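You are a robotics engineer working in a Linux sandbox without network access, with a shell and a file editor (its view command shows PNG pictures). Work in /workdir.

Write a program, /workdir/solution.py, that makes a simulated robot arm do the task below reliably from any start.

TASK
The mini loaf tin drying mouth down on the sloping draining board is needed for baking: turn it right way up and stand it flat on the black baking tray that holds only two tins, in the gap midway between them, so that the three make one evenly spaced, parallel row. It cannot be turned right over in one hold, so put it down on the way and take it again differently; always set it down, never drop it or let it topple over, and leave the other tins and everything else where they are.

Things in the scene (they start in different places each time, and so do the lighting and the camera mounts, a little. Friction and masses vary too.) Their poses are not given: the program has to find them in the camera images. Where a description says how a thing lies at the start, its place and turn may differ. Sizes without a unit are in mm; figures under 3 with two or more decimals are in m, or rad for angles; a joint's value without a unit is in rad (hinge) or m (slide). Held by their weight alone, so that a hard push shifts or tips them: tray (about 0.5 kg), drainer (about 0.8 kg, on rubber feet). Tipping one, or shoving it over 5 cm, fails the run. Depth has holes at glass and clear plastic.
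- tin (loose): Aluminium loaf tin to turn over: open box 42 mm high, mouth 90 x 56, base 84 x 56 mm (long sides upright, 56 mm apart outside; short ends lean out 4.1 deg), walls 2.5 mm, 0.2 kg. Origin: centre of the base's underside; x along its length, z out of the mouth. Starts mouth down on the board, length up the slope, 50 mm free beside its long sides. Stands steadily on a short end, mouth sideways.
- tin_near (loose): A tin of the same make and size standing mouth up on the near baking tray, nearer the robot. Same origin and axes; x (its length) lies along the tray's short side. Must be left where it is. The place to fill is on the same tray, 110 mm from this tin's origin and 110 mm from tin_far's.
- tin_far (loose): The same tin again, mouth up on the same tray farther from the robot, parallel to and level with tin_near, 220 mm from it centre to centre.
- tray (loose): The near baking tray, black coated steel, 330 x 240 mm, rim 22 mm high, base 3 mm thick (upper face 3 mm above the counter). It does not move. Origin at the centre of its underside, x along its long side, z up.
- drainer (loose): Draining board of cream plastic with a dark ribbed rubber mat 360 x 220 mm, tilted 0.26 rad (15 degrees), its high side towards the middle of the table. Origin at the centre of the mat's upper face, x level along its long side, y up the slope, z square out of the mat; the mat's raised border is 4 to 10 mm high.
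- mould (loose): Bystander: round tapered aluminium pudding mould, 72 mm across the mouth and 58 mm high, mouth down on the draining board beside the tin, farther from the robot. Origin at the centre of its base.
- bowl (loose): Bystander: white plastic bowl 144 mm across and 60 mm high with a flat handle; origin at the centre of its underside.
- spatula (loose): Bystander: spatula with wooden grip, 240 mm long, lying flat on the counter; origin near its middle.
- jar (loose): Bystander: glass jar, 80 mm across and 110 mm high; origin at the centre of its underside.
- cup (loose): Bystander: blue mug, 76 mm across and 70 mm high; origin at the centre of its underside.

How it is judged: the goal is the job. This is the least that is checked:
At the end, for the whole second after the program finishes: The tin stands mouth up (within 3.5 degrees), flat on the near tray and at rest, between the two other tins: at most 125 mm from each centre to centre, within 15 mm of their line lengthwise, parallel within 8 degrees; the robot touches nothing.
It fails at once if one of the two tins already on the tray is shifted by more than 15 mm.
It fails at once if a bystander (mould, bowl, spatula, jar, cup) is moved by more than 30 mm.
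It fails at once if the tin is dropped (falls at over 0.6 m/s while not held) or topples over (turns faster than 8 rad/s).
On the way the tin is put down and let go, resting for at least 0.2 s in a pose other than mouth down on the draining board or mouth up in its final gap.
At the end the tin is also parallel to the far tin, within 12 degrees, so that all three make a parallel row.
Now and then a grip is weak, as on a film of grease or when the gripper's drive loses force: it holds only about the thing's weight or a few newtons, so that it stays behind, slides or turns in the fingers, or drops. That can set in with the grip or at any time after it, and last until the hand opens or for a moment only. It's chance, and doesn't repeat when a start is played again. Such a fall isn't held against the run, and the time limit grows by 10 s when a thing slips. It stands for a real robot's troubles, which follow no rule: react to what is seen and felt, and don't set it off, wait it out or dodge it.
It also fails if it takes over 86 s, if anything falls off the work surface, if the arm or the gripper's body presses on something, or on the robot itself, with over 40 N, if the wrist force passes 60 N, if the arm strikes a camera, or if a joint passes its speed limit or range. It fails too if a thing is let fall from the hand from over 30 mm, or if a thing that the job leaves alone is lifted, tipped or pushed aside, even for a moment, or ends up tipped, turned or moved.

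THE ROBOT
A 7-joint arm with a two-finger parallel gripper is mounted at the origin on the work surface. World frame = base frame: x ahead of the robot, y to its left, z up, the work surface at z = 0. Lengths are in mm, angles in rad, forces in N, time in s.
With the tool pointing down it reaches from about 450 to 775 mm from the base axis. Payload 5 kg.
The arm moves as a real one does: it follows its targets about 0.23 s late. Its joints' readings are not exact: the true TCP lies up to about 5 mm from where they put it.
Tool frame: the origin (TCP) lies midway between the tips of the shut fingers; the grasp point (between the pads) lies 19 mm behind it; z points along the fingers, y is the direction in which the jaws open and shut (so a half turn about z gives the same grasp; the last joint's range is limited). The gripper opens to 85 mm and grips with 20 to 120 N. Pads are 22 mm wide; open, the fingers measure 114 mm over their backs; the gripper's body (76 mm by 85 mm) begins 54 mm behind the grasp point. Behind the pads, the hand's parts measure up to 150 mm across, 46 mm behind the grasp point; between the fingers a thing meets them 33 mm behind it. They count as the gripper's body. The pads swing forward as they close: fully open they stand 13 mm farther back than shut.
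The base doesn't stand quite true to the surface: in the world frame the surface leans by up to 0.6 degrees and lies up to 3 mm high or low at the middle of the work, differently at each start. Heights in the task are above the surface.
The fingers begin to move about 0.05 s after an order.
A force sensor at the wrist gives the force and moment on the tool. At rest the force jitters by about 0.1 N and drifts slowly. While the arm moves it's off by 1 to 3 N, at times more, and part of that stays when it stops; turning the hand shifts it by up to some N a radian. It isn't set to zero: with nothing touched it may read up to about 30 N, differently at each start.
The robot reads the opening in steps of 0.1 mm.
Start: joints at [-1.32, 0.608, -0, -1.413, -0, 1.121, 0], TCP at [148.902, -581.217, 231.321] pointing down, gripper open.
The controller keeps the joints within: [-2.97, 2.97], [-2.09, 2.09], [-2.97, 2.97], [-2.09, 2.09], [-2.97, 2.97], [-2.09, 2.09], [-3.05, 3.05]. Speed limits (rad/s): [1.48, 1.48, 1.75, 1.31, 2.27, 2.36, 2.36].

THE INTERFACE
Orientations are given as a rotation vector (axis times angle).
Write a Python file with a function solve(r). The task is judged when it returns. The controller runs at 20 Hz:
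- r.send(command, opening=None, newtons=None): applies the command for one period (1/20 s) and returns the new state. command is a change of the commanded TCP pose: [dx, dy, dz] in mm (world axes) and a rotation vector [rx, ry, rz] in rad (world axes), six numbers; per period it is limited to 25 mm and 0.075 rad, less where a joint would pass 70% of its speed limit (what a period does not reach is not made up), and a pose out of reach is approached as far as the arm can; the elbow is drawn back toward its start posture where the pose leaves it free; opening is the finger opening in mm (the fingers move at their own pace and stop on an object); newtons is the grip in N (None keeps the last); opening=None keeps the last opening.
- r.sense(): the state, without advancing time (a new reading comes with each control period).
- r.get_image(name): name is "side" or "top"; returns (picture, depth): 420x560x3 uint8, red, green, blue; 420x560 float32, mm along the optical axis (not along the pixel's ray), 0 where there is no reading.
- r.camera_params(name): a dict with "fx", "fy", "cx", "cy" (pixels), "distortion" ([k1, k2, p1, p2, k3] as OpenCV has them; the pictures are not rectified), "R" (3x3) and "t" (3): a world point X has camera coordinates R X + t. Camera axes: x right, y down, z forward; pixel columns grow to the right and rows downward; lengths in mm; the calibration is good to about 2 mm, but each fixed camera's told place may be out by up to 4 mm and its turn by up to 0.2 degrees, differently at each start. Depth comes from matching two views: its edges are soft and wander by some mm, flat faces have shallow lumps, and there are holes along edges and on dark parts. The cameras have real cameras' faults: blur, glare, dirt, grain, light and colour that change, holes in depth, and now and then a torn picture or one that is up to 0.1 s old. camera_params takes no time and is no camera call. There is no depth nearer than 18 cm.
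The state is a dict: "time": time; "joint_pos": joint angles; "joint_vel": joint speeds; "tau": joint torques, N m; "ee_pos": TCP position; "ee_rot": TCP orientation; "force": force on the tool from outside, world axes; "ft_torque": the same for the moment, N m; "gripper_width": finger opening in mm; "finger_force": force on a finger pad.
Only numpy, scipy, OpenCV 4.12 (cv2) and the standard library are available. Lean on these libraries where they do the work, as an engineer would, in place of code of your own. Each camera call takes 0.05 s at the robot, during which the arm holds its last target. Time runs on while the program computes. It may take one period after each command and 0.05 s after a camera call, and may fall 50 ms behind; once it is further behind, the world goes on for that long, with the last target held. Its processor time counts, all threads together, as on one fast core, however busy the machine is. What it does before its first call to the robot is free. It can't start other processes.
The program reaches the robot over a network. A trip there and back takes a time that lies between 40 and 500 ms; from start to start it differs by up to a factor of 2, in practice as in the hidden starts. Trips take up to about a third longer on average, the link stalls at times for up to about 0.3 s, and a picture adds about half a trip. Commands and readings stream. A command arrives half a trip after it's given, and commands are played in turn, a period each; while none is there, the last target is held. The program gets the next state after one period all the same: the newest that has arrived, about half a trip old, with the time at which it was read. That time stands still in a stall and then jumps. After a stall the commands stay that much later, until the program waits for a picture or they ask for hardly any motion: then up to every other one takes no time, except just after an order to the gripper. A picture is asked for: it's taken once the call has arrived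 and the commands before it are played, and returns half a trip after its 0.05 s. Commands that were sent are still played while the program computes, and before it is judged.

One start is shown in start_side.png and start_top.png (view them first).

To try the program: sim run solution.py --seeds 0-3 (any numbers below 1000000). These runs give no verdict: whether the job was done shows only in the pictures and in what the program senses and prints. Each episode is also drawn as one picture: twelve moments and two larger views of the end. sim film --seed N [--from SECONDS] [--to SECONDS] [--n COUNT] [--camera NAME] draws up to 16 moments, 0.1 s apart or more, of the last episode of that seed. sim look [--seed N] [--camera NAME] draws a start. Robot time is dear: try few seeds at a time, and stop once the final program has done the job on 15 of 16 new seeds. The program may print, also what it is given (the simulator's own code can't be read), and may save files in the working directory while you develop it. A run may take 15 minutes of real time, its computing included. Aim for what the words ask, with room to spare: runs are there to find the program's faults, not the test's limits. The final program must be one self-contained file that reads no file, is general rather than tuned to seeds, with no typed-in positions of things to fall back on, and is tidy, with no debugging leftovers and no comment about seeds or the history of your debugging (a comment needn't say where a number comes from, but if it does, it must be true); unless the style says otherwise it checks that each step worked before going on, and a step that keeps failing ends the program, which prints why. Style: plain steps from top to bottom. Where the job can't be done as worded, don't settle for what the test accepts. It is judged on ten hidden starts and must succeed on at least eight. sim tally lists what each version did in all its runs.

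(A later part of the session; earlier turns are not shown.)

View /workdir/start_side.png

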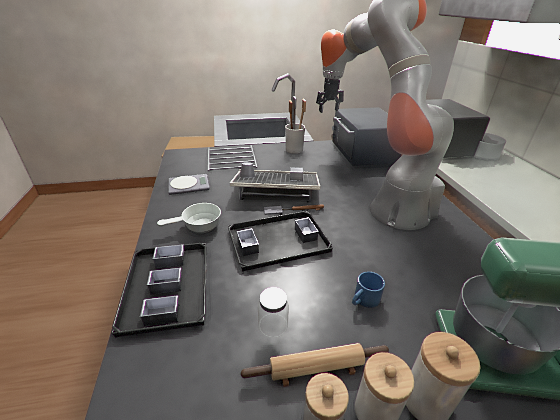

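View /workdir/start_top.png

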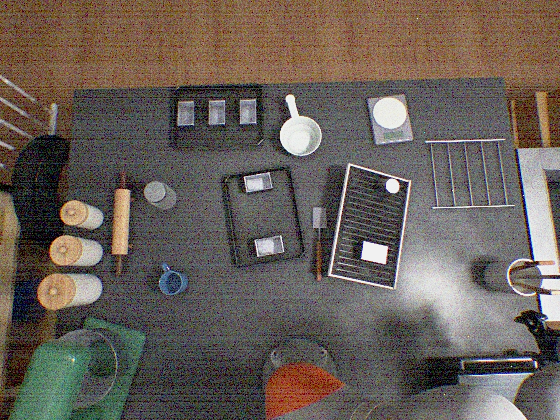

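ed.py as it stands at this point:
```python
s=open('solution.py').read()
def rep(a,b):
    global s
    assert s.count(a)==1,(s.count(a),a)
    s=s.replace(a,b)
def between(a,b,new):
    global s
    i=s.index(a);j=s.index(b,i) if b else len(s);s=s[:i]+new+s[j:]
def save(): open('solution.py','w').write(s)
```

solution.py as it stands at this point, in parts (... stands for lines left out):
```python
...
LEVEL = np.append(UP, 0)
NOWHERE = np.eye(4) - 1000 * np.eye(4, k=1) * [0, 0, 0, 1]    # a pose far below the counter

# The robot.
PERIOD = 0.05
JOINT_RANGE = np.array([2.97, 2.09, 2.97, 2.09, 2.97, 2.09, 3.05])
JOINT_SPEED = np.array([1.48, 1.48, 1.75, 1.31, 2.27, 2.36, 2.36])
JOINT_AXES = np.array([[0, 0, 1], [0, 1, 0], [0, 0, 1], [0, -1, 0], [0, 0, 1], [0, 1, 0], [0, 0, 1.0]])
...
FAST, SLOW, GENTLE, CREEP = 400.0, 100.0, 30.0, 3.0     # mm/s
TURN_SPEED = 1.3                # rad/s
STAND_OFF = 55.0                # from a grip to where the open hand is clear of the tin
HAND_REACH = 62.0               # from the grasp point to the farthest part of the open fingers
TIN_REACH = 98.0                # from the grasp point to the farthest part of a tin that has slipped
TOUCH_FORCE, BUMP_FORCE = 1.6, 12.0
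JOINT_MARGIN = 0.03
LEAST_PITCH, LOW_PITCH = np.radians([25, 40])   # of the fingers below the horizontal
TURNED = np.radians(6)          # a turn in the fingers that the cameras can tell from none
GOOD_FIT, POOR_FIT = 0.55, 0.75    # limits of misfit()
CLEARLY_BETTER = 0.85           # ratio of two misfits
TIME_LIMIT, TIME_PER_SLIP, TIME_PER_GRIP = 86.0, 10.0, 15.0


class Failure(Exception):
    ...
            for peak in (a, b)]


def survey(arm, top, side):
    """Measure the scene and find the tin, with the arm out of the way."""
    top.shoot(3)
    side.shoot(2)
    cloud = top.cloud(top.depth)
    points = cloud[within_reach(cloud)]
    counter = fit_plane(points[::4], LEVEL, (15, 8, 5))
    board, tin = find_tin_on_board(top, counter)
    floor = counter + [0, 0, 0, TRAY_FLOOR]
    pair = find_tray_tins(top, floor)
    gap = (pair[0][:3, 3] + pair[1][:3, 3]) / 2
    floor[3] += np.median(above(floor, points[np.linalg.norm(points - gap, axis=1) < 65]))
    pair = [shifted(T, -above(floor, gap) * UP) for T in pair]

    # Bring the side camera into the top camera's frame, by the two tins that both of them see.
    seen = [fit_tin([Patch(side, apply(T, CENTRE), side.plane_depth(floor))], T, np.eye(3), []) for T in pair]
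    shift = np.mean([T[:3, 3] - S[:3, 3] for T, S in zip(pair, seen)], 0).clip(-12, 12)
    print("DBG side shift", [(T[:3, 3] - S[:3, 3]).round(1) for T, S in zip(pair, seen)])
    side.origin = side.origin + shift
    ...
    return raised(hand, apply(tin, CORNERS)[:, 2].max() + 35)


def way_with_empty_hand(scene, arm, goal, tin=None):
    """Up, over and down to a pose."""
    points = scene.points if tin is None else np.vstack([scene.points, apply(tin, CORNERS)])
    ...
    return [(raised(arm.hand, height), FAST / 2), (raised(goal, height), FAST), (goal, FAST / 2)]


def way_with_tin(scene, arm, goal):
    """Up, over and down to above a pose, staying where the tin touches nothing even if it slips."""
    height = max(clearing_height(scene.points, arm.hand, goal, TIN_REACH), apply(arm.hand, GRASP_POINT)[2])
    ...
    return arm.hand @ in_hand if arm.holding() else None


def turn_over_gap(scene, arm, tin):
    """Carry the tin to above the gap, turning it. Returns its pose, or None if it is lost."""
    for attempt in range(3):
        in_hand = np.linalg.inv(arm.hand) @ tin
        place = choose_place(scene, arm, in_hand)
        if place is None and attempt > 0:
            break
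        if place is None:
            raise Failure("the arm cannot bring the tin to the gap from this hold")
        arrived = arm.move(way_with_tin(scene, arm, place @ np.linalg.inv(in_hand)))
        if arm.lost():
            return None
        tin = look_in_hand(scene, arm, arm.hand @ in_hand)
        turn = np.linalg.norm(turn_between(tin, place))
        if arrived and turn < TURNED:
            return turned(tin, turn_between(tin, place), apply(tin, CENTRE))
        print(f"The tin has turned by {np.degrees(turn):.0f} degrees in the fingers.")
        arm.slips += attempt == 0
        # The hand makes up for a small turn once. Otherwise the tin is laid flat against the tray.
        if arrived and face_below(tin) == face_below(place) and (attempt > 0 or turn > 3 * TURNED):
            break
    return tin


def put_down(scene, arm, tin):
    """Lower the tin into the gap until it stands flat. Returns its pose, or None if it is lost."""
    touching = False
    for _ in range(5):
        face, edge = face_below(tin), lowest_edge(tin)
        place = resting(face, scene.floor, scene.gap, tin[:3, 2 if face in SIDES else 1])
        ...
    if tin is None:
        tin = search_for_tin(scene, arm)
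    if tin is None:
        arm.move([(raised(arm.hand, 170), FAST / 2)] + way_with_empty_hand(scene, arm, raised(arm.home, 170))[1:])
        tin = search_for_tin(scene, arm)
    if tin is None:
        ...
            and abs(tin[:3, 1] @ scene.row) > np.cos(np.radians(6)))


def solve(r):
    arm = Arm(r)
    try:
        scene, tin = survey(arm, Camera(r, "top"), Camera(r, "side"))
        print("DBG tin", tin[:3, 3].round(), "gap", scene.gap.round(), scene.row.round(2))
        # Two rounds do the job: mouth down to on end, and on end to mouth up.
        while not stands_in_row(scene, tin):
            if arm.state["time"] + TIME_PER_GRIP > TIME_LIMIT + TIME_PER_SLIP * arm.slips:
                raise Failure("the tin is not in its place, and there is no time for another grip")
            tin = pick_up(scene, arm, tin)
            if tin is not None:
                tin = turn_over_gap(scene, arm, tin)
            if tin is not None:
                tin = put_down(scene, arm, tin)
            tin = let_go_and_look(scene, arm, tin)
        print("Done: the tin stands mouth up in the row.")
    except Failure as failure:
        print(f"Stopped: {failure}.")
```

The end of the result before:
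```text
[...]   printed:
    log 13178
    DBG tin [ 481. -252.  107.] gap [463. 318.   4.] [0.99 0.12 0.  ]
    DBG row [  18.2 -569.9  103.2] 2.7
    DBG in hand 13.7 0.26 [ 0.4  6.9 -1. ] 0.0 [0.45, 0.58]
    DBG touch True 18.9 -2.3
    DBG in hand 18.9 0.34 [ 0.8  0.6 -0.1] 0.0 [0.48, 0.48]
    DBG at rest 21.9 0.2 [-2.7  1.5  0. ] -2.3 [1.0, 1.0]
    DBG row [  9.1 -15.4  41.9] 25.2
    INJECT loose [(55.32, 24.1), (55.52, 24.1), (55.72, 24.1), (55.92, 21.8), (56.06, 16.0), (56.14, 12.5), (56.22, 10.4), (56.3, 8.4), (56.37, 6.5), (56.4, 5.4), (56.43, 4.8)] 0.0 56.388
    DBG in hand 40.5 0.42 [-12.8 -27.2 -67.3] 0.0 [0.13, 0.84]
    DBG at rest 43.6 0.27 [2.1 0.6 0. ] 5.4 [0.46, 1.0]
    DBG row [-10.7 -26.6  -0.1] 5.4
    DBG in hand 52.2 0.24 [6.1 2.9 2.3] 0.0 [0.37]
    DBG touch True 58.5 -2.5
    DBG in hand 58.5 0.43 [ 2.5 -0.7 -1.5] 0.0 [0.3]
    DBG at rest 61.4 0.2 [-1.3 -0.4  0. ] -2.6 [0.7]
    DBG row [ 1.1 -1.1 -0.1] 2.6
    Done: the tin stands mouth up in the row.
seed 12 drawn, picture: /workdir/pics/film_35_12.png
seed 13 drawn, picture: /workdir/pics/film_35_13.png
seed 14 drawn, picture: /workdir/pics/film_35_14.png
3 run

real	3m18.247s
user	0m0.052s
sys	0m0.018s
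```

```bash
cd /workdir; cat > edit8.py <<'E'
from ed import *
import ed
between('NOWHERE =','\n\n# The robot','NOWHERE = np.array([[1, 0, 0, 0], [0, 1, 0, 0], [0, 0, 1, -1000.0], [0, 0, 0, 1]])   # a pose out of sight')
between('def way_with_empty_hand','def way_with_tin','''def way_with_empty_hand(scene, arm, goal, tin):
    """Up, over and down to a pose; extra high if it is not known where the tin is."""
    points = scene.points if tin is None else np.vstack([scene.points, apply(tin, CORNERS)])
    height = max(clearing_height(points, arm.hand, goal, HAND_REACH), BLIND_HEIGHT if tin is None else 0)
    return [(raised(arm.hand, height), FAST / 2), (raised(goal, height), FAST), (goal, FAST / 2)]


''')
rep('HAND_REACH = 62.0               # from the grasp point to the farthest part of the open fingers','HAND_REACH = 72.0               # from the grasp point to beyond the open fingers')
rep('TOUCH_FORCE, BUMP','BLIND_HEIGHT = 180.0            # of the grasp point, to pass over a tin that has not been found\nTOUCH_FORCE, BUMP')
rep('TIME_LIMIT, TIME_PER_SLIP','TRIES = 4\nTIME_LIMIT, TIME_PER_SLIP')
rep('arm.move([(raised(arm.hand, 170), FAST / 2)] + way_with_empty_hand(scene, arm, raised(arm.home, 170))[1:])','arm.move(way_with_empty_hand(scene, arm, arm.home, None))')
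between('def survey(','    floor[3] +=','''def survey(arm, top, side):
    """Measure the scene and find the tin, with the arm out of the way."""
    for tries_left in reversed(range(TRIES)):
        top.shoot(3)
        cloud = top.cloud(top.depth)
        points = cloud[within_reach(cloud)]
        counter = fit_plane(points[::4], LEVEL, (15, 8, 5))
        floor = counter + [0, 0, 0, TRAY_FLOOR]
        try:
            board, tin = find_tin_on_board(top, counter)
            pair = find_tray_tins(top, floor)
            break
        except Failure:
            if not tries_left:
                raise
    gap = (pair[0][:3, 3] + pair[1][:3, 3]) / 2
''')
rep('''    seen = [fit_tin([Patch(side''','''    side.shoot(2)
    seen = [fit_tin([Patch(side''')
between('def turn_over_gap','def put_down','''def turn_over_gap(scene, arm, tin):
    """Carry the tin to above the gap, turning it. Returns its pose, or None if it is lost."""
    for attempt in range(3):
        in_hand = np.linalg.inv(arm.hand) @ tin
        place = choose_place(scene, arm, in_hand)
        if place is None and attempt > 0:
            break
        arrived = place is not None and arm.move(way_with_tin(scene, arm, place @ np.linalg.inv(in_hand)))
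        if arm.lost():
            return None
        if not arrived and attempt == 0 and place is None:
            raise Failure("the arm cannot bring the tin to the gap from this hold")
        tin = look_in_hand(scene, arm, arm.hand @ in_hand)
        turn = np.linalg.norm(turn_between(tin, place))
        if arrived and turn < TURNED:
            return turned(tin, turn_between(tin, place), apply(tin, CENTRE))
        if arrived:
            print(f"The tin has turned by {np.degrees(turn):.0f} degrees in the fingers.")
            arm.slips += attempt == 0
            # The hand makes up for a small turn once. Otherwise the tin is laid flat against the tray.
            if face_below(tin) == face_below(place) and (attempt > 0 or turn > 3 * TURNED):
                break
    if not arrived:
        raise Failure("the arm does not get to the gap")
    return tin


''')
rep('if not arrived and attempt == 0 and place is None:','if place is None:')
between('def solve',None,'''def solve(r):
    arm = Arm(r)
    try:
        scene, tin = survey(arm, Camera(r, "top"), Camera(r, "side"))
        # Two rounds do the job: from mouth down to on end, and from on end to mouth up.
        failed_grips = 0
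        while not stands_in_row(scene, tin):
            if failed_grips == TRIES:
                raise Failure(f"{TRIES} grips in a row did not lift the tin")
            if arm.state["time"] + TIME_PER_ROUND > TIME_LIMIT + TIME_PER_SLIP * arm.slips:
                raise Failure("the tin is not in its place, and there is no time for another round")
            tin = pick_up(scene, arm, tin)
            failed_grips = failed_grips + 1 if tin is None else 0
            if tin is not None:
                tin = turn_over_gap(scene, arm, tin)
            if tin is not None:
                tin = put_down(scene, arm, tin)
            tin = let_go_and_look(scene, arm, tin)
        print("Done: the tin stands mouth up in the row.")
    except Failure as failure:
        print(f"Stopped: {failure}.")
''')
rep('TIME_PER_GRIP =','TIME_PER_ROUND =')
ed.s=''.join(l for l in ed.s.splitlines(True) if 'DBG' not in l)
save()
E
cp solution.py debug_version.py; python edit8.py; cat solution.py | sed -n '1,400p'; awk 'length>120{print FILENAME":"NR}' solution.py
```

```bash
cd /workdir; sleep 1; sed -n '401,$p' solution.py
```

```text
"""Turn the loaf tin on the draining board right way up and stand it between the two on the tray.

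The tin is gripped across its width, slantwise over one edge, turned a quarter and stood on a short
end in the gap. It is then gripped over the rim, turned another quarter and stood mouth up. Every
grip is chosen from the pose in which the tin is seen, so the same steps also recover from a slip.
Poses are 4x4 matrices in the frame of the top camera's calibration; lengths are in mm.
"""
import copy
from dataclasses import dataclass

import cv2
import numpy as np
from scipy import ndimage
from scipy.optimize import least_squares
from scipy.spatial.transform import Rotation

# The tin, in its own frame.
HEIGHT, WIDTH, BASE_LENGTH, MOUTH_LENGTH, WALL = 42.0, 56.0, 84.0, 90.0, 2.5
LEAN = np.arctan((MOUTH_LENGTH - BASE_LENGTH) / 2 / HEIGHT)
CENTRE, CENTRE_OF_MASS = np.array([0, 0, HEIGHT / 2]), np.array([0, 0, 15.0])
CORNERS = np.array([[sx * length / 2, sy * WIDTH / 2, z] for sx in (-1, 1) for sy in (-1, 1)
                    for length, z in ((BASE_LENGTH, 0), (MOUTH_LENGTH, HEIGHT))])
MOUTH, BASE, SIDES, ENDS = 0, 1, [2, 3], [4, 5]
FACES = np.array([  # outward normal, distance from the origin
    [0, 0, 1, HEIGHT], [0, 0, -1, 0], [0, 1, 0, WIDTH / 2], [0, -1, 0, WIDTH / 2],
    [np.cos(LEAN), 0, -np.sin(LEAN), BASE_LENGTH / 2 * np.cos(LEAN)],
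    [-np.cos(LEAN), 0, -np.sin(LEAN), BASE_LENGTH / 2 * np.cos(LEAN)]])

# Grips in order of preference: grasp point, finger direction and jaw axis in the tin's frame, and
# the width held. Each keeps the tin within about 26 mm behind the grasp point, clear of the palm.
GRIPS = [
    ((0, 0, 26), (0, 0, -1), (0, 1, 0), WIDTH),             # straight over the mouth
    ((19, 0, 31.5), (-0.66, 0, -0.75), (0, 1, 0), WIDTH),   # over the rim of an end
    ((12, 0, 32), (-0.52, 0, -0.85), (0, 1, 0), WIDTH),
    ((0, 26.75, 32), (0, 0, -1), (0, 1, 0), WALL),          # by one long wall, if it stands close to something
    ((18, 0, 11.5), (-0.71, 0, 0.71), (0, 1, 0), WIDTH),    # over the base edge of an end
    ((16, 0, 11.5), (-0.62, 0, 0.79), (0, 1, 0), WIDTH),
    ((13, 0, 11.5), (-0.53, 0, 0.85), (0, 1, 0), WIDTH),
    ((25, 0, 20), (-1, 0, 0), (0, 1, 0), WIDTH),            # straight over an end
    ((0, 0, 14), (-0.26, 0, 0.97), (0, 1, 0), WIDTH),       # over the base, only to bring it in reach
    ((29, 15, 21), (-0.71, -0.71, 0), (0, 0, 1), HEIGHT),   # across base and rim, if on its side
    ((0, 13, 21), (0, -1, 0), (0, 0, 1), HEIGHT),
]

# The scene.
PITCH, TRAY_FLOOR, BOARD_TILT = 110.0, 3.0, 0.26
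UP = np.array([0.0, 0.0, 1.0])
LEVEL = np.append(UP, 0)
NOWHERE = np.array([[1, 0, 0, 0], [0, 1, 0, 0], [0, 0, 1, -1000.0], [0, 0, 0, 1]])   # a pose out of sight

# The robot.
PERIOD = 0.05
JOINT_RANGE = np.array([2.97, 2.09, 2.97, 2.09, 2.97, 2.09, 3.05])
JOINT_SPEED = np.array([1.48, 1.48, 1.75, 1.31, 2.27, 2.36, 2.36])
JOINT_AXES = np.array([[0, 0, 1], [0, 1, 0], [0, 0, 1], [0, -1, 0], [0, 0, 1], [0, 1, 0], [0, 0, 1.0]])
LINKS = (360.0, 0.0, 420.0, 0.0, 400.0, 0.0, 299.4)
ELBOW_PULL = np.array([0, 0.5, 0.5, 0.5, 0.5, 0.5, 0])   # 1/s, towards the start posture
GRASP_POINT = np.array([0, 0, -19.0])
BODY = np.array([   # boxes in the tool frame: centre, half size
    [[0, 0, -80], [18, 75, 25]],    # knuckles
    [[0, 0, -125], [38, 43, 52]],   # gripper
    [[0, 0, -200], [52, 52, 25]],   # flange
    [[0, 0, -300], [72, 72, 75]]])  # wrist
FINGER = 14.5       # thickness
PLAY = 29.0         # by which the fingers open wider than what they are to hold
GRIP_FORCE = 20.0   # ample for the tin's weight, and lets it give way if it is pressed on the tray

# Ways of working.
FAST, SLOW, GENTLE, CREEP = 400.0, 100.0, 30.0, 3.0     # mm/s
TURN_SPEED = 1.3                # rad/s
STAND_OFF = 55.0                # from a grip to where the open hand is clear of the tin
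HAND_REACH = 72.0               # from the grasp point to beyond the open fingers
TIN_REACH = 98.0                # from the grasp point to the farthest part of a tin that has slipped
BLIND_HEIGHT = 180.0            # of the grasp point, to pass over a tin that has not been found
TOUCH_FORCE, BUMP_FORCE = 1.6, 12.0
JOINT_MARGIN = 0.03
LEAST_PITCH, LOW_PITCH = np.radians([25, 40])   # of the fingers below the horizontal
TURNED = np.radians(6)          # a turn in the fingers that the cameras can tell from none
GOOD_FIT, POOR_FIT = 0.55, 0.75    # limits of misfit()
CLEARLY_BETTER = 0.85           # ratio of two misfits
TRIES = 4
TIME_LIMIT, TIME_PER_SLIP, TIME_PER_ROUND = 86.0, 10.0, 15.0


class Failure(Exception):
    """A step that cannot be done."""


# ---------------------------------------------------------------- geometry

def unit(v):
    return np.asarray(v) / np.linalg.norm(v)


def pose(R, p):
    T = np.eye(4)
    T[:3, :3], T[:3, 3] = R, p
    return T


def apply(T, points):
    return points @ T[:3, :3].T + T[:3, 3]


def shifted(T, shift):
    return pose(T[:3, :3], T[:3, 3] + shift)


def turned(T, rotvec, pivot):
    """T turned about a point of the world."""
    R = Rotation.from_rotvec(rotvec).as_matrix()
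    return pose(R @ T[:3, :3], pivot + R @ (T[:3, 3] - pivot))


def turn_between(A, B):
    return Rotation.from_matrix(B[:3, :3] @ A[:3, :3].T).as_rotvec()


def difference(A, B):
    return np.append(B[:3, 3] - A[:3, 3], turn_between(A, B))


def angle(a, b):
    return np.arccos(np.clip(unit(a) @ unit(b), -1, 1))


def axes(z, y):
    """The rotation with this z axis whose y axis is nearest to y."""
    x = unit(np.cross(y, z))
    return np.column_stack([x, np.cross(unit(z), x), unit(z)])


def above(plane, points):
    return points @ plane[:3] - plane[3]


def fit_plane(points, plane, bands):
    """Refit a plane (upward normal, distance) to the points in ever narrower bands around it."""
    for band in bands:
        near = points[abs(above(plane, points)) < band]
        if len(near) < 20:
            break
        normal = np.linalg.eigh(np.cov(near.T))[1][:, 0]
        normal *= np.sign(normal[2])
        plane = np.append(normal, normal @ near.mean(0))
    return plane


def resting(face, plane, spot, across):
    """The tin lying on a face over a spot, its width (its height, if on its side) along `across`."""
    level_axis = np.eye(3)[2 if face in SIDES else 1]
    R = axes(plane[:3], across) @ axes(-FACES[face, :3], level_axis).T
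    rise = -above(FACES[face], CENTRE) - above(plane, spot)
    return pose(R, spot + rise * plane[:3] - R @ CENTRE)


def face_below(tin):
    """The face under the centre of mass: the one the tin would settle on."""
    return np.argmax(FACES[:, :3] @ tin[2, :3] / above(FACES.T, CENTRE_OF_MASS))


def lowest_edge(tin):
    """The middle of the tin's lowest edge, in its own frame."""
    return CORNERS[np.argsort(apply(tin, CORNERS)[:, 2])[:2]].mean(0)


def hand_parts(width):
    """The hand as boxes, the fingers anywhere between holding this width and open for it."""
    half = (PLAY / 2 + FINGER) / 2
    fingers = [[[0, side * (width / 2 + half), -26 - width / 14], [11, half, 26]] for side in (1, -1)]
    return np.concatenate([fingers, BODY])


def hand_corners(hand, width):
    signs = np.array(list(np.ndindex(2, 2, 2))) * 2 - 1
    return [apply(hand, centre + signs * half) for centre, half in hand_parts(width)]


# ---------------------------------------------------------------- the arm

def kinematics(q):
    """The TCP pose and its Jacobian."""
    R, p, origins, directions = np.eye(3), np.zeros(3), [], []
    for axis, step, link in zip(JOINT_AXES, Rotation.from_rotvec(JOINT_AXES * q[:, None]).as_matrix(), LINKS):
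        origins.append(p)
        directions.append(R @ axis)
        R = R @ step
        p = p + R[:, 2] * link
    return pose(R * [-1, -1, 1], p), np.hstack([np.cross(directions, p - origins), directions]).T


def polar(points):
    """Points as distance from the base axis, bearing and height."""
    x, y, z = np.transpose(points)
    return np.transpose([np.hypot(x, y), np.arctan2(y, x), z])


def sample_path(start, legs, long_way, slowing):
    """A pose per period through legs of (pose, speed), with corners and ends rounded off.

    The grasp point moves on arcs about the base. Meanwhile the fingers swing straight to their new
    direction and the hand twists about them, the short or the long way round.
    """
    rows = [np.append(polar(apply(start, GRASP_POINT)), np.zeros(4))]
    for T, speed in legs:
        normal = np.cross(start[:3, 2], T[:3, 2])
        swing = normal / (np.linalg.norm(normal) + 1e-12) * angle(start[:3, 2], T[:3, 2])
        twist = turn_between(turned(start, swing, 0), T) @ T[:3, 2]
        if long_way and abs(twist) > 1:
            twist -= np.copysign(2 * np.pi, twist)
        goal = np.concatenate([polar(apply(T, GRASP_POINT)), swing, [twist]])
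        change = goal - rows[-1]
        duration = max(np.linalg.norm(change[:3] * [1, goal[0], 1]) / speed, np.linalg.norm(change[3:]) / TURN_SPEED)
        rows += list(np.linspace(rows[-1], goal, int(slowing * duration / PERIOD) + 2)[1:])
    window = np.hanning(9)
    rows = ndimage.convolve1d(np.pad(rows, ((2, 3), (0, 0)), "edge"), window / window.sum(), axis=0, mode="nearest")
    turns = (Rotation.from_rotvec(rows[:, 3:6]) * Rotation.from_matrix(start[:3, :3])
             * Rotation.from_rotvec(rows[:, 6:] * UP)).as_matrix()
    return [pose(R, [radius * np.cos(bearing), radius * np.sin(bearing), z] - R @ GRASP_POINT)
            for R, (radius, bearing, z) in zip(turns, rows[:, :3])]


class Arm:
    def __init__(self, r):
        self.r = r
        self.state = r.sense()
        self.posture = np.array(self.state["joint_pos"])
        self.offset = np.zeros(3)   # from where the joints put the hand to where the camera sees it
        self.hand = self.home = self.measured()
        self.width = WIDTH          # of the part of the tin that the fingers are set for
        self.gripping = False
        self.slips = 0

    def measured(self):
        R = Rotation.from_rotvec(self.state["ee_rot"]).as_matrix()
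        return pose(R, self.state["ee_pos"] + self.offset)

    def correct_offset(self, shift):
        self.offset = self.offset + shift
        self.hand = shifted(self.hand, shift)

    def send(self, hand, **gripper):
        self.state = self.r.send(difference(self.hand, hand), **gripper)
        self.hand = hand

    def holding(self):
        return self.gripping and abs(self.state["gripper_width"] - self.width) < min(4.0, 0.75 * self.width)

    def lost(self):
        return self.gripping and not self.holding()

    def foresee(self, path, margin, stride=3):
        """The share of the joints' speed limits that a path takes (infinite out of range), and its end."""
        q, share = np.array(self.state["joint_pos"]), 0.0
        limits = np.maximum(JOINT_RANGE - margin, abs(q) + 0.005)
        for hand in path[::-stride][::-1]:
            before = q
            for _ in range(2):
                T, J = kinematics(q)
                pull = ELBOW_PULL * (self.posture - q) * stride * PERIOD / 2
                q = q + np.linalg.pinv(J) @ (difference(T, hand) - J @ pull) + pull
            if (abs(q) > limits).any() or q[3] > -0.25 - margin:
                return np.inf, q
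            share = max(share, (abs(q - before) / JOINT_SPEED).max() / (stride * PERIOD))
        return share, q

    def plan(self, legs, margin):
        """A path through the legs that keeps the joints a margin inside their range, and its last joint angles."""
        for long_way in (False, True):
            share, q = self.foresee(sample_path(self.hand, legs, long_way, 1.0), margin)
            if share < 2.0:
                return sample_path(self.hand, legs, long_way, max(share / 0.6, 1.0)), q
        return None, None

    def move(self, legs, force_limit=np.inf):
        """Follow the legs to their end. Stops short, with False, on a bump or a lost tin."""
        for legs in (legs, legs[-1:]):
            path = self.plan(legs, 0.0)[0] or self.plan(legs, -0.06)[0]
            if path is None:
                return False
            force = np.array(self.state["force"])
            for index, hand in enumerate(path):
                self.send(hand)
                if np.linalg.norm(self.state["force"] - force) > force_limit:
                    for earlier in path[max(index - 18, 0):index][::-2]:
                        self.send(earlier)
                    self.settle()
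                    return False
                if self.lost():
                    for ahead in (1, 2, 2, 3, 3, 3, 4):
                        self.send(path[min(index + ahead, len(path) - 1)])
                    self.settle()
                    return False
            if self.settle():
                return not self.lost()
        return False

    def settle(self):
        """Wait until the hand is at its target. If it stops elsewhere, take that as the target."""
        start = self.state["time"]
        while self.state["time"] < start + 2.0:
            self.send(self.hand)
            shift, turn = np.linalg.norm(difference(self.measured(), self.hand).reshape(2, 3), axis=1)
            slack = 1 if self.state["time"] < start + 1.0 else 3
            if shift < 0.8 * slack and turn < 0.006 * slack:
                return True
        self.hand = self.measured()
        return False

    def set_fingers(self, opening):
        """Order an opening and wait until the fingers have moved and stopped."""
        first, steady = self.state["gripper_width"], 0
        for count in range(60):
            last = self.state
            self.send(self.hand, opening=opening, newtons=GRIP_FORCE)
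            width = self.state["gripper_width"]
            if abs(width - opening) < 0.5:
                return
            if self.state["time"] > last["time"]:
                steady = steady + 1 if abs(width - last["gripper_width"]) < 0.25 else 0
            if steady >= 3 and (abs(width - first) > 2 or count > 20):
                return

    def open(self):
        self.gripping = False
        self.set_fingers(self.width + PLAY)

    def grip(self):
        self.set_fingers(0.0)
        self.gripping = True
        return self.holding()

    def lower_until_touch(self, travel):
        """Creep down until the wrist feels support, then go back to the height where it began to."""
        top, forces = self.hand, []
        for _ in range(5):
            self.send(top)
            forces.append(self.state["force"][2])
        fresh = True
        while top[2, 3] - self.hand[2, 3] < travel and self.holding():
            time = self.state["time"]
            self.send(shifted(self.hand, -UP * CREEP * PERIOD * fresh))
            fresh = self.state["time"] > time   # hold still while the link stalls
            if self.state["force"][2] - np.median(forces[-30:]) > TOUCH_FORCE:
                self.send(shifted(self.hand, UP * (self.measured()[2, 3] + 0.2 - self.hand[2, 3])))
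                return True
            forces.append(self.state["force"][2])
        self.settle()
        return False


# ---------------------------------------------------------------- the cameras

class Camera:
    def __init__(self, r, name):
        self.r, self.name = r, name
        p = r.camera_params(name)
        self.K = np.array([[p["fx"], 0, p["cx"]], [0, p["fy"], p["cy"]], [0, 0, 1]])
        self.distortion = np.array(p["distortion"], float)
        self.R = np.array(p["R"])
        self.origin = -np.array(p["t"]) @ self.R
        pixels = np.mgrid[:420, :560][::-1].reshape(2, -1).T.astype(np.float32)
        rays = cv2.undistortPoints(pixels[:, None], self.K, self.distortion).reshape(420, 560, 2)
        self.rays = (np.dstack([rays, np.ones((420, 560))]) @ self.R).astype(np.float32)
        self.depth = None
        self.background = None  # the depth of the scene without the tin

    def shoot(self, count=1):
        """Take the median of some depth pictures; NaN where none has a reading."""
        frames = np.array([self.r.get_image(self.name)[1] for _ in range(count)])
        frames = np.sort(np.where(frames > 0, frames, np.nan), axis=0)
        readings = np.isfinite(frames).sum(0, keepdims=True)
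        self.depth = np.take_along_axis(frames, np.concatenate([(readings - 1) // 2, readings // 2]), 0).mean(0)

    def cloud(self, depth):
        return self.origin + self.rays * depth[..., None]

    def plane_depth(self, plane):
        return (-above(plane, self.origin) / (self.rays @ plane[:3])).astype(np.float32)

    def project(self, points):
        local = (points - self.origin) @ self.R.T
        return cv2.projectPoints(local, np.zeros(3), np.zeros(3), self.K, self.distortion)[0][:, 0]

    def outline(self, solids, margin):
        """The pixels that convex solids cover, grown by a margin."""
        mask = np.zeros(self.rays.shape[:2], np.uint8)
        for corners in solids:
            cv2.fillConvexPoly(mask, cv2.convexHull(self.project(corners).round().astype(np.int32)), 1)
        return cv2.dilate(mask, np.ones((2 * margin + 1,) * 2, np.uint8)) > 0

    def keep_background(self, tin, board):
        depth = np.where(self.outline([apply(tin, CORNERS)], 4), self.plane_depth(board), self.depth)
        holes = np.isnan(depth).astype(np.uint8)
        nearest = ndimage.distance_transform_edt(holes, return_distances=False, return_indices=True)
        self.background = cv2.medianBlur(depth[tuple(nearest)].astype(np.float32), 3)


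class Patch:
    """The part of a depth picture around a point, to be compared with a rendered tin."""
```

```text

    def __init__(self, camera, centre, background, arm=None, radius=70.0):
        distance = (centre - camera.origin) @ camera.R[2]
        half = int(radius * camera.K[0, 0] / distance)
        u, v = np.clip(camera.project(centre[None])[0].astype(int), half, (559 - half, 419 - half))
        self.box = box = np.s_[v - half:v + half + 1, u - half:u + half + 1]
        self.origin, self.seen = camera.origin, camera.depth[box]
        self.rays = cv2.resize(camera.rays[box], None, fx=2, fy=2).reshape(-1, 3).T.copy()
        self.background = cv2.resize(background[box], None, fx=2, fy=2)
        self.hidden = ndimage.binary_dilation(self.seen < distance - radius - 25, iterations=3)
        if arm is not None:
            self.hidden |= camera.outline(hand_corners(arm.hand, arm.width), 2)[box]
        self.valid = np.isfinite(self.seen) & ~self.hidden

    def render(self, tin):
        """Cast rays at the hollow tin, and fatten and soften its edges as the depth camera does."""
        normals = (FACES[:, :3] @ tin[:3, :3].T).astype(np.float32)
        distances = (FACES[:, 3] - normals @ (self.origin - tin[:3, 3])).astype(np.float32)[:, None]
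        rates = normals @ self.rays
        rates[rates == 0] = 1e-9
        outer, inner = distances / rates, (distances - WALL) / rates
        entry = np.where(rates < 0, outer, -np.inf).max(0)
        hit = entry < np.where(rates > 0, outer, np.inf).min(0)
        inner_entry = np.where(rates < 0, inner, -np.inf)[1:].max(0)
        inner_exit = np.where(rates > 0, inner, np.inf)[1:].min(0)
        into_mouth = (entry == outer[MOUTH]) & (inner_entry < entry) & (entry < inner_exit)
        depth = np.where(hit, np.where(into_mouth, inner_exit, entry), np.inf)
        depth = np.minimum(depth.reshape(self.background.shape), self.background)
        depth = 0.4 * depth + 0.6 * cv2.erode(depth, None)
        return cv2.GaussianBlur(cv2.resize(depth, self.seen.shape, interpolation=cv2.INTER_AREA), (0, 0), 1.0)

    def visible(self, tin):
        """The share of the tin's pixels that the arm does not hide."""
        pixels = self.render(tin) < self.render(NOWHERE) - 10
        return (pixels & ~self.hidden).sum() / max(pixels.sum(), 1)

    def errors(self, tin):
        return (self.render(tin) - self.seen)[self.valid].astype(float)


def misfit(patches, tin):
    """The robust depth error with the tin at this pose, as a share of the error with no tin at all."""
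    def cost(T):
        return sum(np.log1p((patch.errors(T) / 8) ** 2).sum() for patch in patches)
    return cost(tin) / (cost(NOWHERE) + 1e-6)


def fit_tin(patches, tin, shifts, turns):
    """Improve a pose by shifts along and turns about the given axes."""
    shifts, turns = np.reshape(shifts, (-1, 3)), np.reshape(turns, (-1, 3)) / 40
    steps = np.eye(len(shifts) + len(turns))

    def moved(x):
        return shifted(turned(tin, x[len(shifts):] @ turns, apply(tin, CENTRE)), x[:len(shifts)] @ shifts)

    def errors(x):
        return np.concatenate([patch.errors(moved(x)) for patch in patches])

    def slopes(x):
        return np.column_stack([errors(x + step) - errors(x - step) for step in steps]) / 2

    if sum(patch.valid.sum() for patch in patches) < 50:
        return tin
    return moved(least_squares(errors, np.zeros(len(steps)), slopes, loss="cauchy", f_scale=8,
                               x_scale=5, max_nfev=12, ftol=1e-3).x)


def best_fit(patches, guesses, shifts, turns, tries=1):
    """The best pose found from the most promising guesses, and its misfit."""
    guesses = sorted(guesses, key=lambda tin: misfit(patches, tin))[:tries]
    fits = [fit_tin(patches, tin, shifts, turns) for tin in guesses]
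    return min(((tin, misfit(patches, tin)) for tin in fits), key=lambda result: result[1])


def headings(count):
    return [np.array([np.cos(a), np.sin(a), 0]) for a in np.arange(count) * 2 * np.pi / count]


def blobs(mask, least):
    """The connected parts of a mask that have at least so many pixels, largest first."""
    labels, _ = ndimage.label(mask)
    sizes = np.bincount(labels.ravel())
    return [labels == i for i in np.argsort(-sizes) if i > 0 and sizes[i] >= least]


def within_reach(points):
    distance = np.hypot(points[..., 0], points[..., 1])
    return (distance > 220) & (distance < 900) & (points[..., 0] > 100) & (abs(points[..., 2] - 70) < 100)


# ---------------------------------------------------------------- finding things

@dataclass
class Scene:
    top: Camera
    side: Camera
    board: np.ndarray   # plane of the draining mat
    floor: np.ndarray   # plane of the tray's floor
    gap: np.ndarray     # point midway between the two tins
    row: np.ndarray     # direction from one tin to the other
    points: np.ndarray  # everything that is in the hand's way, without the tin


def find_tin_on_board(top, counter):
    """The plane of the sloping board, and the thing on it that looks most like the upturned tin."""
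    cloud = top.cloud(top.depth)
    for region in blobs(within_reach(cloud) & (above(counter, cloud) > 22), 2000):
        board = fit_plane(cloud[region], LEVEL, (200, 20, 10, 6))
        if abs(angle(board[:3], counter[:3]) - BOARD_TILT) > 0.06:
            continue
        found = []
        for lump in blobs(region & (above(board, cloud) > 25), 100):
            spot = cloud[lump].mean(0)
            guesses = [resting(MOUTH, board, spot, across) for across in headings(24)[:12]]
            found.append(best_fit([Patch(top, spot, top.plane_depth(board))], guesses,
                                  guesses[0][:3, :2].T, board[:3]))
        tin, error = min(found, key=lambda result: result[1], default=(None, np.inf))
        if error < GOOD_FIT:
            return board, tin
    raise Failure("no upturned tin is seen on a sloping board")


def find_tray_tins(top, floor):
    """The two upright tins that stand two pitches apart with nothing between them."""
    cell = 3.0
    grid = np.stack(np.meshgrid(np.arange(200, 900, cell), np.arange(-600, 700, cell), HEIGHT * 0.7), -1)[:, :, 0]
    pixels = top.project(grid[::4, ::4].reshape(-1, 3)).reshape(*grid[::4, ::4].shape[:2], 2).astype(np.float32)
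    rows, columns = np.indices(grid.shape[:2], np.float32) / 4
    pixels = cv2.remap(pixels, columns, rows, cv2.INTER_LINEAR, borderMode=cv2.BORDER_REPLICATE)
    heights = cv2.medianBlur(np.nan_to_num(above(floor, top.cloud(top.depth))).astype(np.float32), 3)
    heights = cv2.remap(heights.clip(-5, 60), pixels, None, cv2.INTER_LINEAR)

    x, y = np.meshgrid(*[np.arange(-18, 19) * cell] * 2)
    directions, scores = headings(36)[:18], []
    for c, s, _ in directions:
        from_wall = np.maximum(abs(c * x + s * y) - (WIDTH - WALL) / 2, abs(c * y - s * x) - BASE_LENGTH / 2)
        walls = np.exp(-(from_wall / 6) ** 2).astype(np.float32)
        scores.append(np.pad(cv2.matchTemplate(heights, walls, cv2.TM_CCOEFF_NORMED), 18))
    score, direction = np.max(scores, 0), np.argmax(scores, 0)
    peaks = list(zip(*np.nonzero((score == ndimage.maximum_filter(score, 17)) & (score > 0.6))))

    pairs = []
    for i, a in enumerate(peaks):
        for b in peaks[:i]:
            line, (v, u) = grid[a] - grid[b], np.add(a, b) // 2
            parallel = all(abs(unit(line) @ directions[direction[peak]]) > 0.95 for peak in (a, b))
            empty = np.percentile(heights[v - 12:v + 13, u - 12:u + 13], 95) < 12
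            if abs(np.linalg.norm(line) - 2 * PITCH) < 15 and parallel and empty:
                pairs.append((score[a] + score[b], a, b))
    if not pairs:
        raise Failure("no two tins with a gap between them are seen")
    _, a, b = max(pairs)
    return [fit_tin([Patch(top, grid[peak], top.plane_depth(floor))],
                    resting(BASE, floor, grid[peak], grid[a] - grid[b]), np.eye(3)[:2], [])
            for peak in (a, b)]


def survey(arm, top, side):
    """Measure the scene and find the tin, with the arm out of the way."""
    for tries_left in reversed(range(TRIES)):
        top.shoot(3)
        cloud = top.cloud(top.depth)
        points = cloud[within_reach(cloud)]
        counter = fit_plane(points[::4], LEVEL, (15, 8, 5))
        floor = counter + [0, 0, 0, TRAY_FLOOR]
        try:
            board, tin = find_tin_on_board(top, counter)
            pair = find_tray_tins(top, floor)
            break
        except Failure:
            if not tries_left:
                raise
    gap = (pair[0][:3, 3] + pair[1][:3, 3]) / 2
    floor[3] += np.median(above(floor, points[np.linalg.norm(points - gap, axis=1) < 65]))
    pair = [shifted(T, -above(floor, gap) * UP) for T in pair]

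    # Bring the side camera into the top camera's frame, by the two tins that both of them see.
    side.shoot(2)
    seen = [fit_tin([Patch(side, apply(T, CENTRE), side.plane_depth(floor))], T, np.eye(3), []) for T in pair]
    shift = np.mean([T[:3, 3] - S[:3, 3] for T, S in zip(pair, seen)], 0).clip(-12, 12)
    side.origin = side.origin + shift
    # Across the side camera's view the two are about as good as each other: the truth lies between.
    arm.correct_offset(side.R[0] * (side.R[0] @ shift) / 2)

    for camera in (top, side):
        camera.keep_background(tin, board)
    cloud = top.cloud(top.background)[::2, ::2]
    near = (cloud[..., 0] > 150) & (abs(cloud[..., 2] - 130) < 150)
    for robot_part in (np.zeros(2), arm.hand[:2, 3]):
        near &= np.linalg.norm(cloud[..., :2] - robot_part, axis=-1) > 200
    row = unit(pair[0][:3, 3] - pair[1][:3, 3])
    return Scene(top, side, board, floor, gap, row, cloud[near]), tin


def patches_around(scene, arm, centre, radius=70.0):
    return [Patch(camera, centre, camera.background, arm, radius) for camera in (scene.top, scene.side)]


def look_near(scene, arm, expected, radius):
    """Take new pictures, and keep the patches in which the arm does not hide the expected tin."""
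    scene.top.shoot()
    scene.side.shoot()
    patches = patches_around(scene, arm, apply(expected, CENTRE), radius)
    return [patch for patch in patches if patch.visible(expected) > 0.18]


def look_in_hand(scene, arm, expected):
    """Where the held tin is: it may have slid, and turned about the jaw axis. As expected if unseen."""
    patches = look_near(scene, arm, expected, 90.0)
    if not patches:
        return expected
    jaw, grasp_point = arm.hand[:3, 1], apply(arm.hand, GRASP_POINT)
    tin, error = best_fit(patches, [expected], np.eye(3), [])
    guesses = [shifted(turned(expected, jaw * turn, grasp_point), -UP * slide)
               for turn in np.radians(np.arange(-105, 106, 15)) for slide in (0, 12, 24)]
    slipped, slipped_error = best_fit(patches, [tin] + guesses, np.eye(3), jaw, tries=3)
    if slipped_error < CLEARLY_BETTER * error:
        tin, error = slipped, slipped_error
    if error > POOR_FIT:
        return expected
    # The jaws fix the tin along their axis, so a shift seen that way is an error of calibration.
    arm.correct_offset(jaw * np.clip(jaw @ (apply(tin, CENTRE) - apply(expected, CENTRE)), -10, 10))
    return tin


def look_at_tin(scene, arm, expected):
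    """Where the tin is if it rests about as it was put down, otherwise None."""
    patches = look_near(scene, arm, expected, 70.0)
    if not patches:
        return None
    tin, error = best_fit(patches, [expected], np.eye(3)[:2], UP)
    return tin if error < GOOD_FIT and max(patch.visible(tin) for patch in patches) > 0.6 else None


def search_for_tin(scene, arm):
    """Find the tin wherever and however it lies, as the thing that is not in the background."""
    top = scene.top
    top.shoot(2)
    scene.side.shoot()
    cloud = top.cloud(top.depth)
    new = (top.background - top.depth > 12) & within_reach(cloud) & ~top.outline(hand_corners(arm.hand, arm.width), 4)
    found = []
    for lump in blobs(ndimage.binary_closing(new, iterations=3), 80)[:2]:
        spot = np.mean(np.percentile(cloud[lump & new], (5, 95), axis=0), 0)
        under = scene.points[np.linalg.norm((scene.points - spot)[:, :2], axis=1) < 45]
        if len(under) == 0:
            continue
        plane = min((scene.floor, scene.board), key=lambda plane: np.median(abs(above(plane, under))))
        plane = plane + [0, 0, 0, np.median(above(plane, under))]
        patches = patches_around(scene, arm, spot)
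        fits = [best_fit(patches, [resting(face, plane, spot, across) for across in headings(18)],
                         axes(plane[:3], [0, 1, 0])[:, :2].T, plane[:3]) for face in (MOUTH, BASE, SIDES[0], ENDS[0])]
        flat = min(fits, key=lambda result: result[1])
        leaning = best_fit(patches, [flat[0]], np.eye(3), np.eye(3))
        leans = leaning[1] < CLEARLY_BETTER * flat[1] and angle(leaning[0][2, :3], flat[0][2, :3]) > TURNED
        if patches[0].visible(flat[0]) > 0.8:
            found.append(leaning if leans else flat)
    tin, error = min(found, key=lambda result: result[1], default=(None, np.inf))
    return tin if error < GOOD_FIT else None


# ---------------------------------------------------------------- planning

def collides(scene, hand, boxes):
    """Whether more than a few stray points lie in these parts of the hand."""
    local = apply(np.linalg.inv(hand), scene.points)
    local = local[abs(local[:, :2]).max(1) < 80]
    return sum((abs(local - centre) < half + 2).all(1).sum() for centre, half in boxes) > 3


def has_room(scene, hand, width):
    """Whether the hand points down enough and is clear of the counter and of everything on it."""
    return (-hand[2, 2] > np.sin(LEAST_PITCH) and above(scene.floor, np.vstack(hand_corners(hand, width))).min() > 0
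            and not collides(scene, hand, hand_parts(width)))


def rehearse(scene, arm, legs):
    """The arm as it would be after the legs; None if its joints, the hand's body or the wrist forbid them."""
    path, q = arm.plan(legs, JOINT_MARGIN)
    if path is None or any(collides(scene, hand, BODY) for hand in path[8::4]):
        return None
    after = copy.copy(arm)
    after.hand, after.state = path[-1], {"joint_pos": q}
    return after


def clearing_height(points, start, goal, radius):
    """The height at which a ball about the grasp point clears the points all the way between two poses."""
    a, b = polar(apply(start, GRASP_POINT)), polar(apply(goal, GRASP_POINT))
    scale = [1, (a[0] + b[0]) / 2]
    way, relative = (b - a)[:2] * scale, (polar(points) - a)[:, :2] * scale
    along = np.clip(relative @ way / (way @ way + 1e-6), 0, 1)
    room = radius ** 2 - ((relative - along[:, None] * way) ** 2).sum(1)
    return np.max(points[room > 0, 2] + np.sqrt(room[room > 0]), initial=0)


def raised(hand, height):
    """The pose with its grasp point at least at this height."""
    return shifted(hand, UP * max(height - apply(hand, GRASP_POINT)[2], 0))


def backed_off(hand):
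    return shifted(hand, -STAND_OFF * hand[:3, 2])


def lifted(hand, tin):
    """High enough for the fingers to be clear of the tin, should it stay behind."""
    return raised(hand, apply(tin, CORNERS)[:, 2].max() + 35)


def way_with_empty_hand(scene, arm, goal, tin):
    """Up, over and down to a pose; extra high if it is not known where the tin is."""
    points = scene.points if tin is None else np.vstack([scene.points, apply(tin, CORNERS)])
    height = max(clearing_height(points, arm.hand, goal, HAND_REACH), BLIND_HEIGHT if tin is None else 0)
    return [(raised(arm.hand, height), FAST / 2), (raised(goal, height), FAST), (goal, FAST / 2)]


def way_with_tin(scene, arm, goal):
    """Up, over and down to above a pose, staying where the tin touches nothing even if it slips."""
    height = max(clearing_height(scene.points, arm.hand, goal, TIN_REACH), apply(arm.hand, GRASP_POINT)[2])
    hover = raised(goal, clearing_height(scene.points, goal, goal, TIN_REACH))
    return [(raised(arm.hand, height), SLOW), (raised(goal, height), FAST * 0.75), (hover, SLOW * 1.5)]


def way_to_lay_flat(scene, arm, tilt, pivot):
    """Swing the tin down about the edge it stands on.

    The hand turns with it as far as there is room; for the rest the tin turns between the pads.
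    """
    def hand_at(part, share):
        hand = turned(arm.hand, tilt * part, pivot)
        return turned(hand, tilt * part * (share - 1), apply(hand, GRASP_POINT))

    shares = (share for share in (1.0, 0.7, 0.4) if has_room(scene, hand_at(1, share), arm.width)
              and rehearse(scene, arm, [(hand_at(1, share), GENTLE)]))
    share = next(shares, 0.0)
    return [(hand_at(part, share), GENTLE / 2) for part in (0.25, 0.5, 0.75, 1)]


def way_out(scene, arm):
    """The open hand's way off the tin: backwards or, if the arm cannot do that, upwards."""
    ways = ([(hand, SLOW)] for hand in (backed_off(arm.hand), shifted(arm.hand, STAND_OFF * UP)))
    return next((legs for legs in ways if rehearse(scene, arm, legs)), None)


def choose_place(scene, arm, in_hand):
    """The pose in the gap, as near to mouth up as this hold allows, to put the tin down in; or None."""
    x, y, _ = scene.gap
    options = [([BASE], scene.row)]
    # With its width pointing at the base, the arm reaches a tin on end from both of its other sides.
    options += [(ENDS, across) for across in ([x, y, 0], [x - y, x + y, 0], [x + y, y - x, 0], [-y, x, 0])]
    options += [([MOUTH], [x, y, 0]), (SIDES, [x, y, 0])]
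    for faces, across in options:
        places = [resting(face, scene.floor, scene.gap, sign * unit(across)) for face in faces for sign in (1, -1)]
        hands = [place @ np.linalg.inv(in_hand) for place in places]
        # Best with the hand beyond the tin as the side camera sees it, then with the least turn.
        costs = [np.linalg.norm(turn_between(arm.hand, hand)) + 4 * (hand[:3, 2] @ scene.side.R[2] > 0.5)
                 for hand in hands]
        for i in np.argsort(costs):
            if has_room(scene, hands[i], arm.width):
                after = rehearse(scene, arm, way_with_tin(scene, arm, hands[i]) + [(hands[i], FAST)])
                if after and way_out(scene, after):
                    return places[i]
    return None


def hands_for(tin, point, direction, jaw):
    """The hand's poses for a grip and for its mirror images."""
    xs, ys = ((1, -1) if point[i] or direction[i] else (1,) for i in (0, 1))
    for mirror in [(x, y, 1) for x in xs for y in ys]:
        for sign in (1, -1):
            R = axes(np.multiply(direction, mirror), np.multiply(jaw, sign))
            yield tin @ pose(R, np.multiply(point, mirror) - R @ GRASP_POINT)


def choose_grip(scene, arm, tin):
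    """A hand pose and the width it holds: one that gets the tin a quarter turn on, else one that moves it."""
    wanted = [BASE] if face_below(tin) in [BASE] + ENDS else [BASE] + ENDS
    options = [(hand, width, rank) for rank, (*grip, width) in enumerate(GRIPS) for hand in hands_for(tin, *grip)]
    # Low approaches come last, as they sweep the wrist over the neighbourhood.
    options.sort(key=lambda option: (-option[0][2, 2] < np.sin(LOW_PITCH), option[2],
                                     np.linalg.norm(turn_between(arm.hand, option[0]))))
    second_best = None
    for hand, width, _ in options:
        if not (has_room(scene, hand, width) and has_room(scene, backed_off(hand), width)):
            continue
        legs = way_with_empty_hand(scene, arm, backed_off(hand), tin) + [(hand, FAST), (lifted(hand, tin), FAST)]
        after = rehearse(scene, arm, legs)
        if after is None:
            continue
        after.width = width
        place = choose_place(scene, after, np.linalg.inv(hand) @ tin)
        if place is not None and face_below(place) in wanted:
            return hand, width
        if place is not None and second_best is None:
            second_best = hand, width
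    if second_best is None:
        raise Failure("the tin lies where no grip reaches it")
    return second_best


# ---------------------------------------------------------------- the steps

def pick_up(scene, arm, tin):
    """Grip the tin and lift it. Returns its pose, or None if it is not in the hand."""
    hand, arm.width = choose_grip(scene, arm, tin)
    arm.open()
    if not arm.move(way_with_empty_hand(scene, arm, backed_off(hand), tin)):
        print("The hand did not get to the tin.")
        return None
    if not arm.move([(shifted(hand, -16 * hand[:3, 2]), SLOW * 0.6), (hand, GENTLE)], BUMP_FORCE):
        print("The hand bumped into something on its way in.")
        return None
    if not arm.grip():
        print(f"The fingers closed to {arm.state['gripper_width']:.0f} mm, not to {arm.width:.0f} mm.")
        return None
    in_hand = np.linalg.inv(arm.hand) @ tin
    arm.move([(lifted(arm.hand, tin), SLOW)])
    return arm.hand @ in_hand if arm.holding() else None


def turn_over_gap(scene, arm, tin):
    """Carry the tin to above the gap, turning it. Returns its pose, or None if it is lost."""
    for attempt in range(3):
        in_hand = np.linalg.inv(arm.hand) @ tin
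        place = choose_place(scene, arm, in_hand)
        if place is None and attempt > 0:
            break
        arrived = place is not None and arm.move(way_with_tin(scene, arm, place @ np.linalg.inv(in_hand)))
        if arm.lost():
            return None
        if place is None:
            raise Failure("the arm cannot bring the tin to the gap from this hold")
        tin = look_in_hand(scene, arm, arm.hand @ in_hand)
        turn = np.linalg.norm(turn_between(tin, place))
        if arrived and turn < TURNED:
            return turned(tin, turn_between(tin, place), apply(tin, CENTRE))
        if arrived:
            print(f"The tin has turned by {np.degrees(turn):.0f} degrees in the fingers.")
            arm.slips += attempt == 0
            # The hand makes up for a small turn once. Otherwise the tin is laid flat against the tray.
            if face_below(tin) == face_below(place) and (attempt > 0 or turn > 3 * TURNED):
                break
    if not arrived:
        raise Failure("the arm does not get to the gap")
    return tin


def put_down(scene, arm, tin):
    """Lower the tin into the gap until it stands flat. Returns its pose, or None if it is lost."""
    touching = False
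    for _ in range(5):
        face, edge = face_below(tin), lowest_edge(tin)
        place = resting(face, scene.floor, scene.gap, tin[:3, 2 if face in SIDES else 1])
        tilt, height = turn_between(tin, place), above(scene.floor, apply(tin, edge))
        in_hand = np.linalg.inv(arm.hand) @ tin
        if height > (8 if touching else 2):
            down = shifted(arm.hand, apply(place, edge) - apply(tin, edge) + 7 * UP)
            touching = arm.move([(down, GENTLE)], BUMP_FORCE / 2) and arm.lower_until_touch(12)
            expected = arm.hand @ in_hand
        elif np.linalg.norm(tilt) > TURNED:
            pivot = apply(tin, edge)
            touching = arm.move(way_to_lay_flat(scene, arm, tilt, pivot), BUMP_FORCE * 2)
            expected = turned(tin, tilt, pivot)
        else:
            break
        if arm.lost():
            return None
        tin = look_in_hand(scene, arm, expected)
    else:
        if height > 8:
            raise Failure("the tin cannot be lowered onto the tray")
    return shifted(place, (apply(tin, CENTRE) - apply(place, CENTRE)) * [1, 1, 0])


def let_go_and_look(scene, arm, expected):
    """Open, back away and find the tin: where it was put, else anywhere, else with the arm aside."""
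    if arm.lost():
        print("The tin is not in the fingers.")
        arm.slips += 1
    arm.open()
    arm.move(way_out(scene, arm) or [(shifted(arm.hand, STAND_OFF * UP), SLOW)], BUMP_FORCE)
    tin = None if expected is None else look_at_tin(scene, arm, expected)
    if tin is None:
        tin = search_for_tin(scene, arm)
    if tin is None:
        arm.move(way_with_empty_hand(scene, arm, arm.home, None))
        tin = search_for_tin(scene, arm)
    if tin is None:
        raise Failure("the tin is nowhere to be seen")
    return tin


def stands_in_row(scene, tin):
    return (angle(tin[:3, 2], scene.floor[:3]) < np.radians(3)
            and np.linalg.norm((tin[:3, 3] - scene.gap)[:2]) < 8
            and abs(tin[:3, 1] @ scene.row) > np.cos(np.radians(6)))


def solve(r):
    arm = Arm(r)
    try:
        scene, tin = survey(arm, Camera(r, "top"), Camera(r, "side"))
        # Two rounds do the job: from mouth down to on end, and from on end to mouth up.
        failed_grips = 0
        while not stands_in_row(scene, tin):
            if failed_grips == TRIES:
                raise Failure(f"{TRIES} grips in a row did not lift the tin")
            if arm.state["time"] + TIME_PER_ROUND > TIME_LIMIT + TIME_PER_SLIP * arm.slips:
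                raise Failure("the tin is not in its place, and there is no time for another round")
            tin = pick_up(scene, arm, tin)
            failed_grips = failed_grips + 1 if tin is None else 0
            if tin is not None:
                tin = turn_over_gap(scene, arm, tin)
            if tin is not None:
                tin = put_down(scene, arm, tin)
            tin = let_go_and_look(scene, arm, tin)
        print("Done: the tin stands mouth up in the row.")
    except Failure as failure:
        print(f"Stopped: {failure}.")
```

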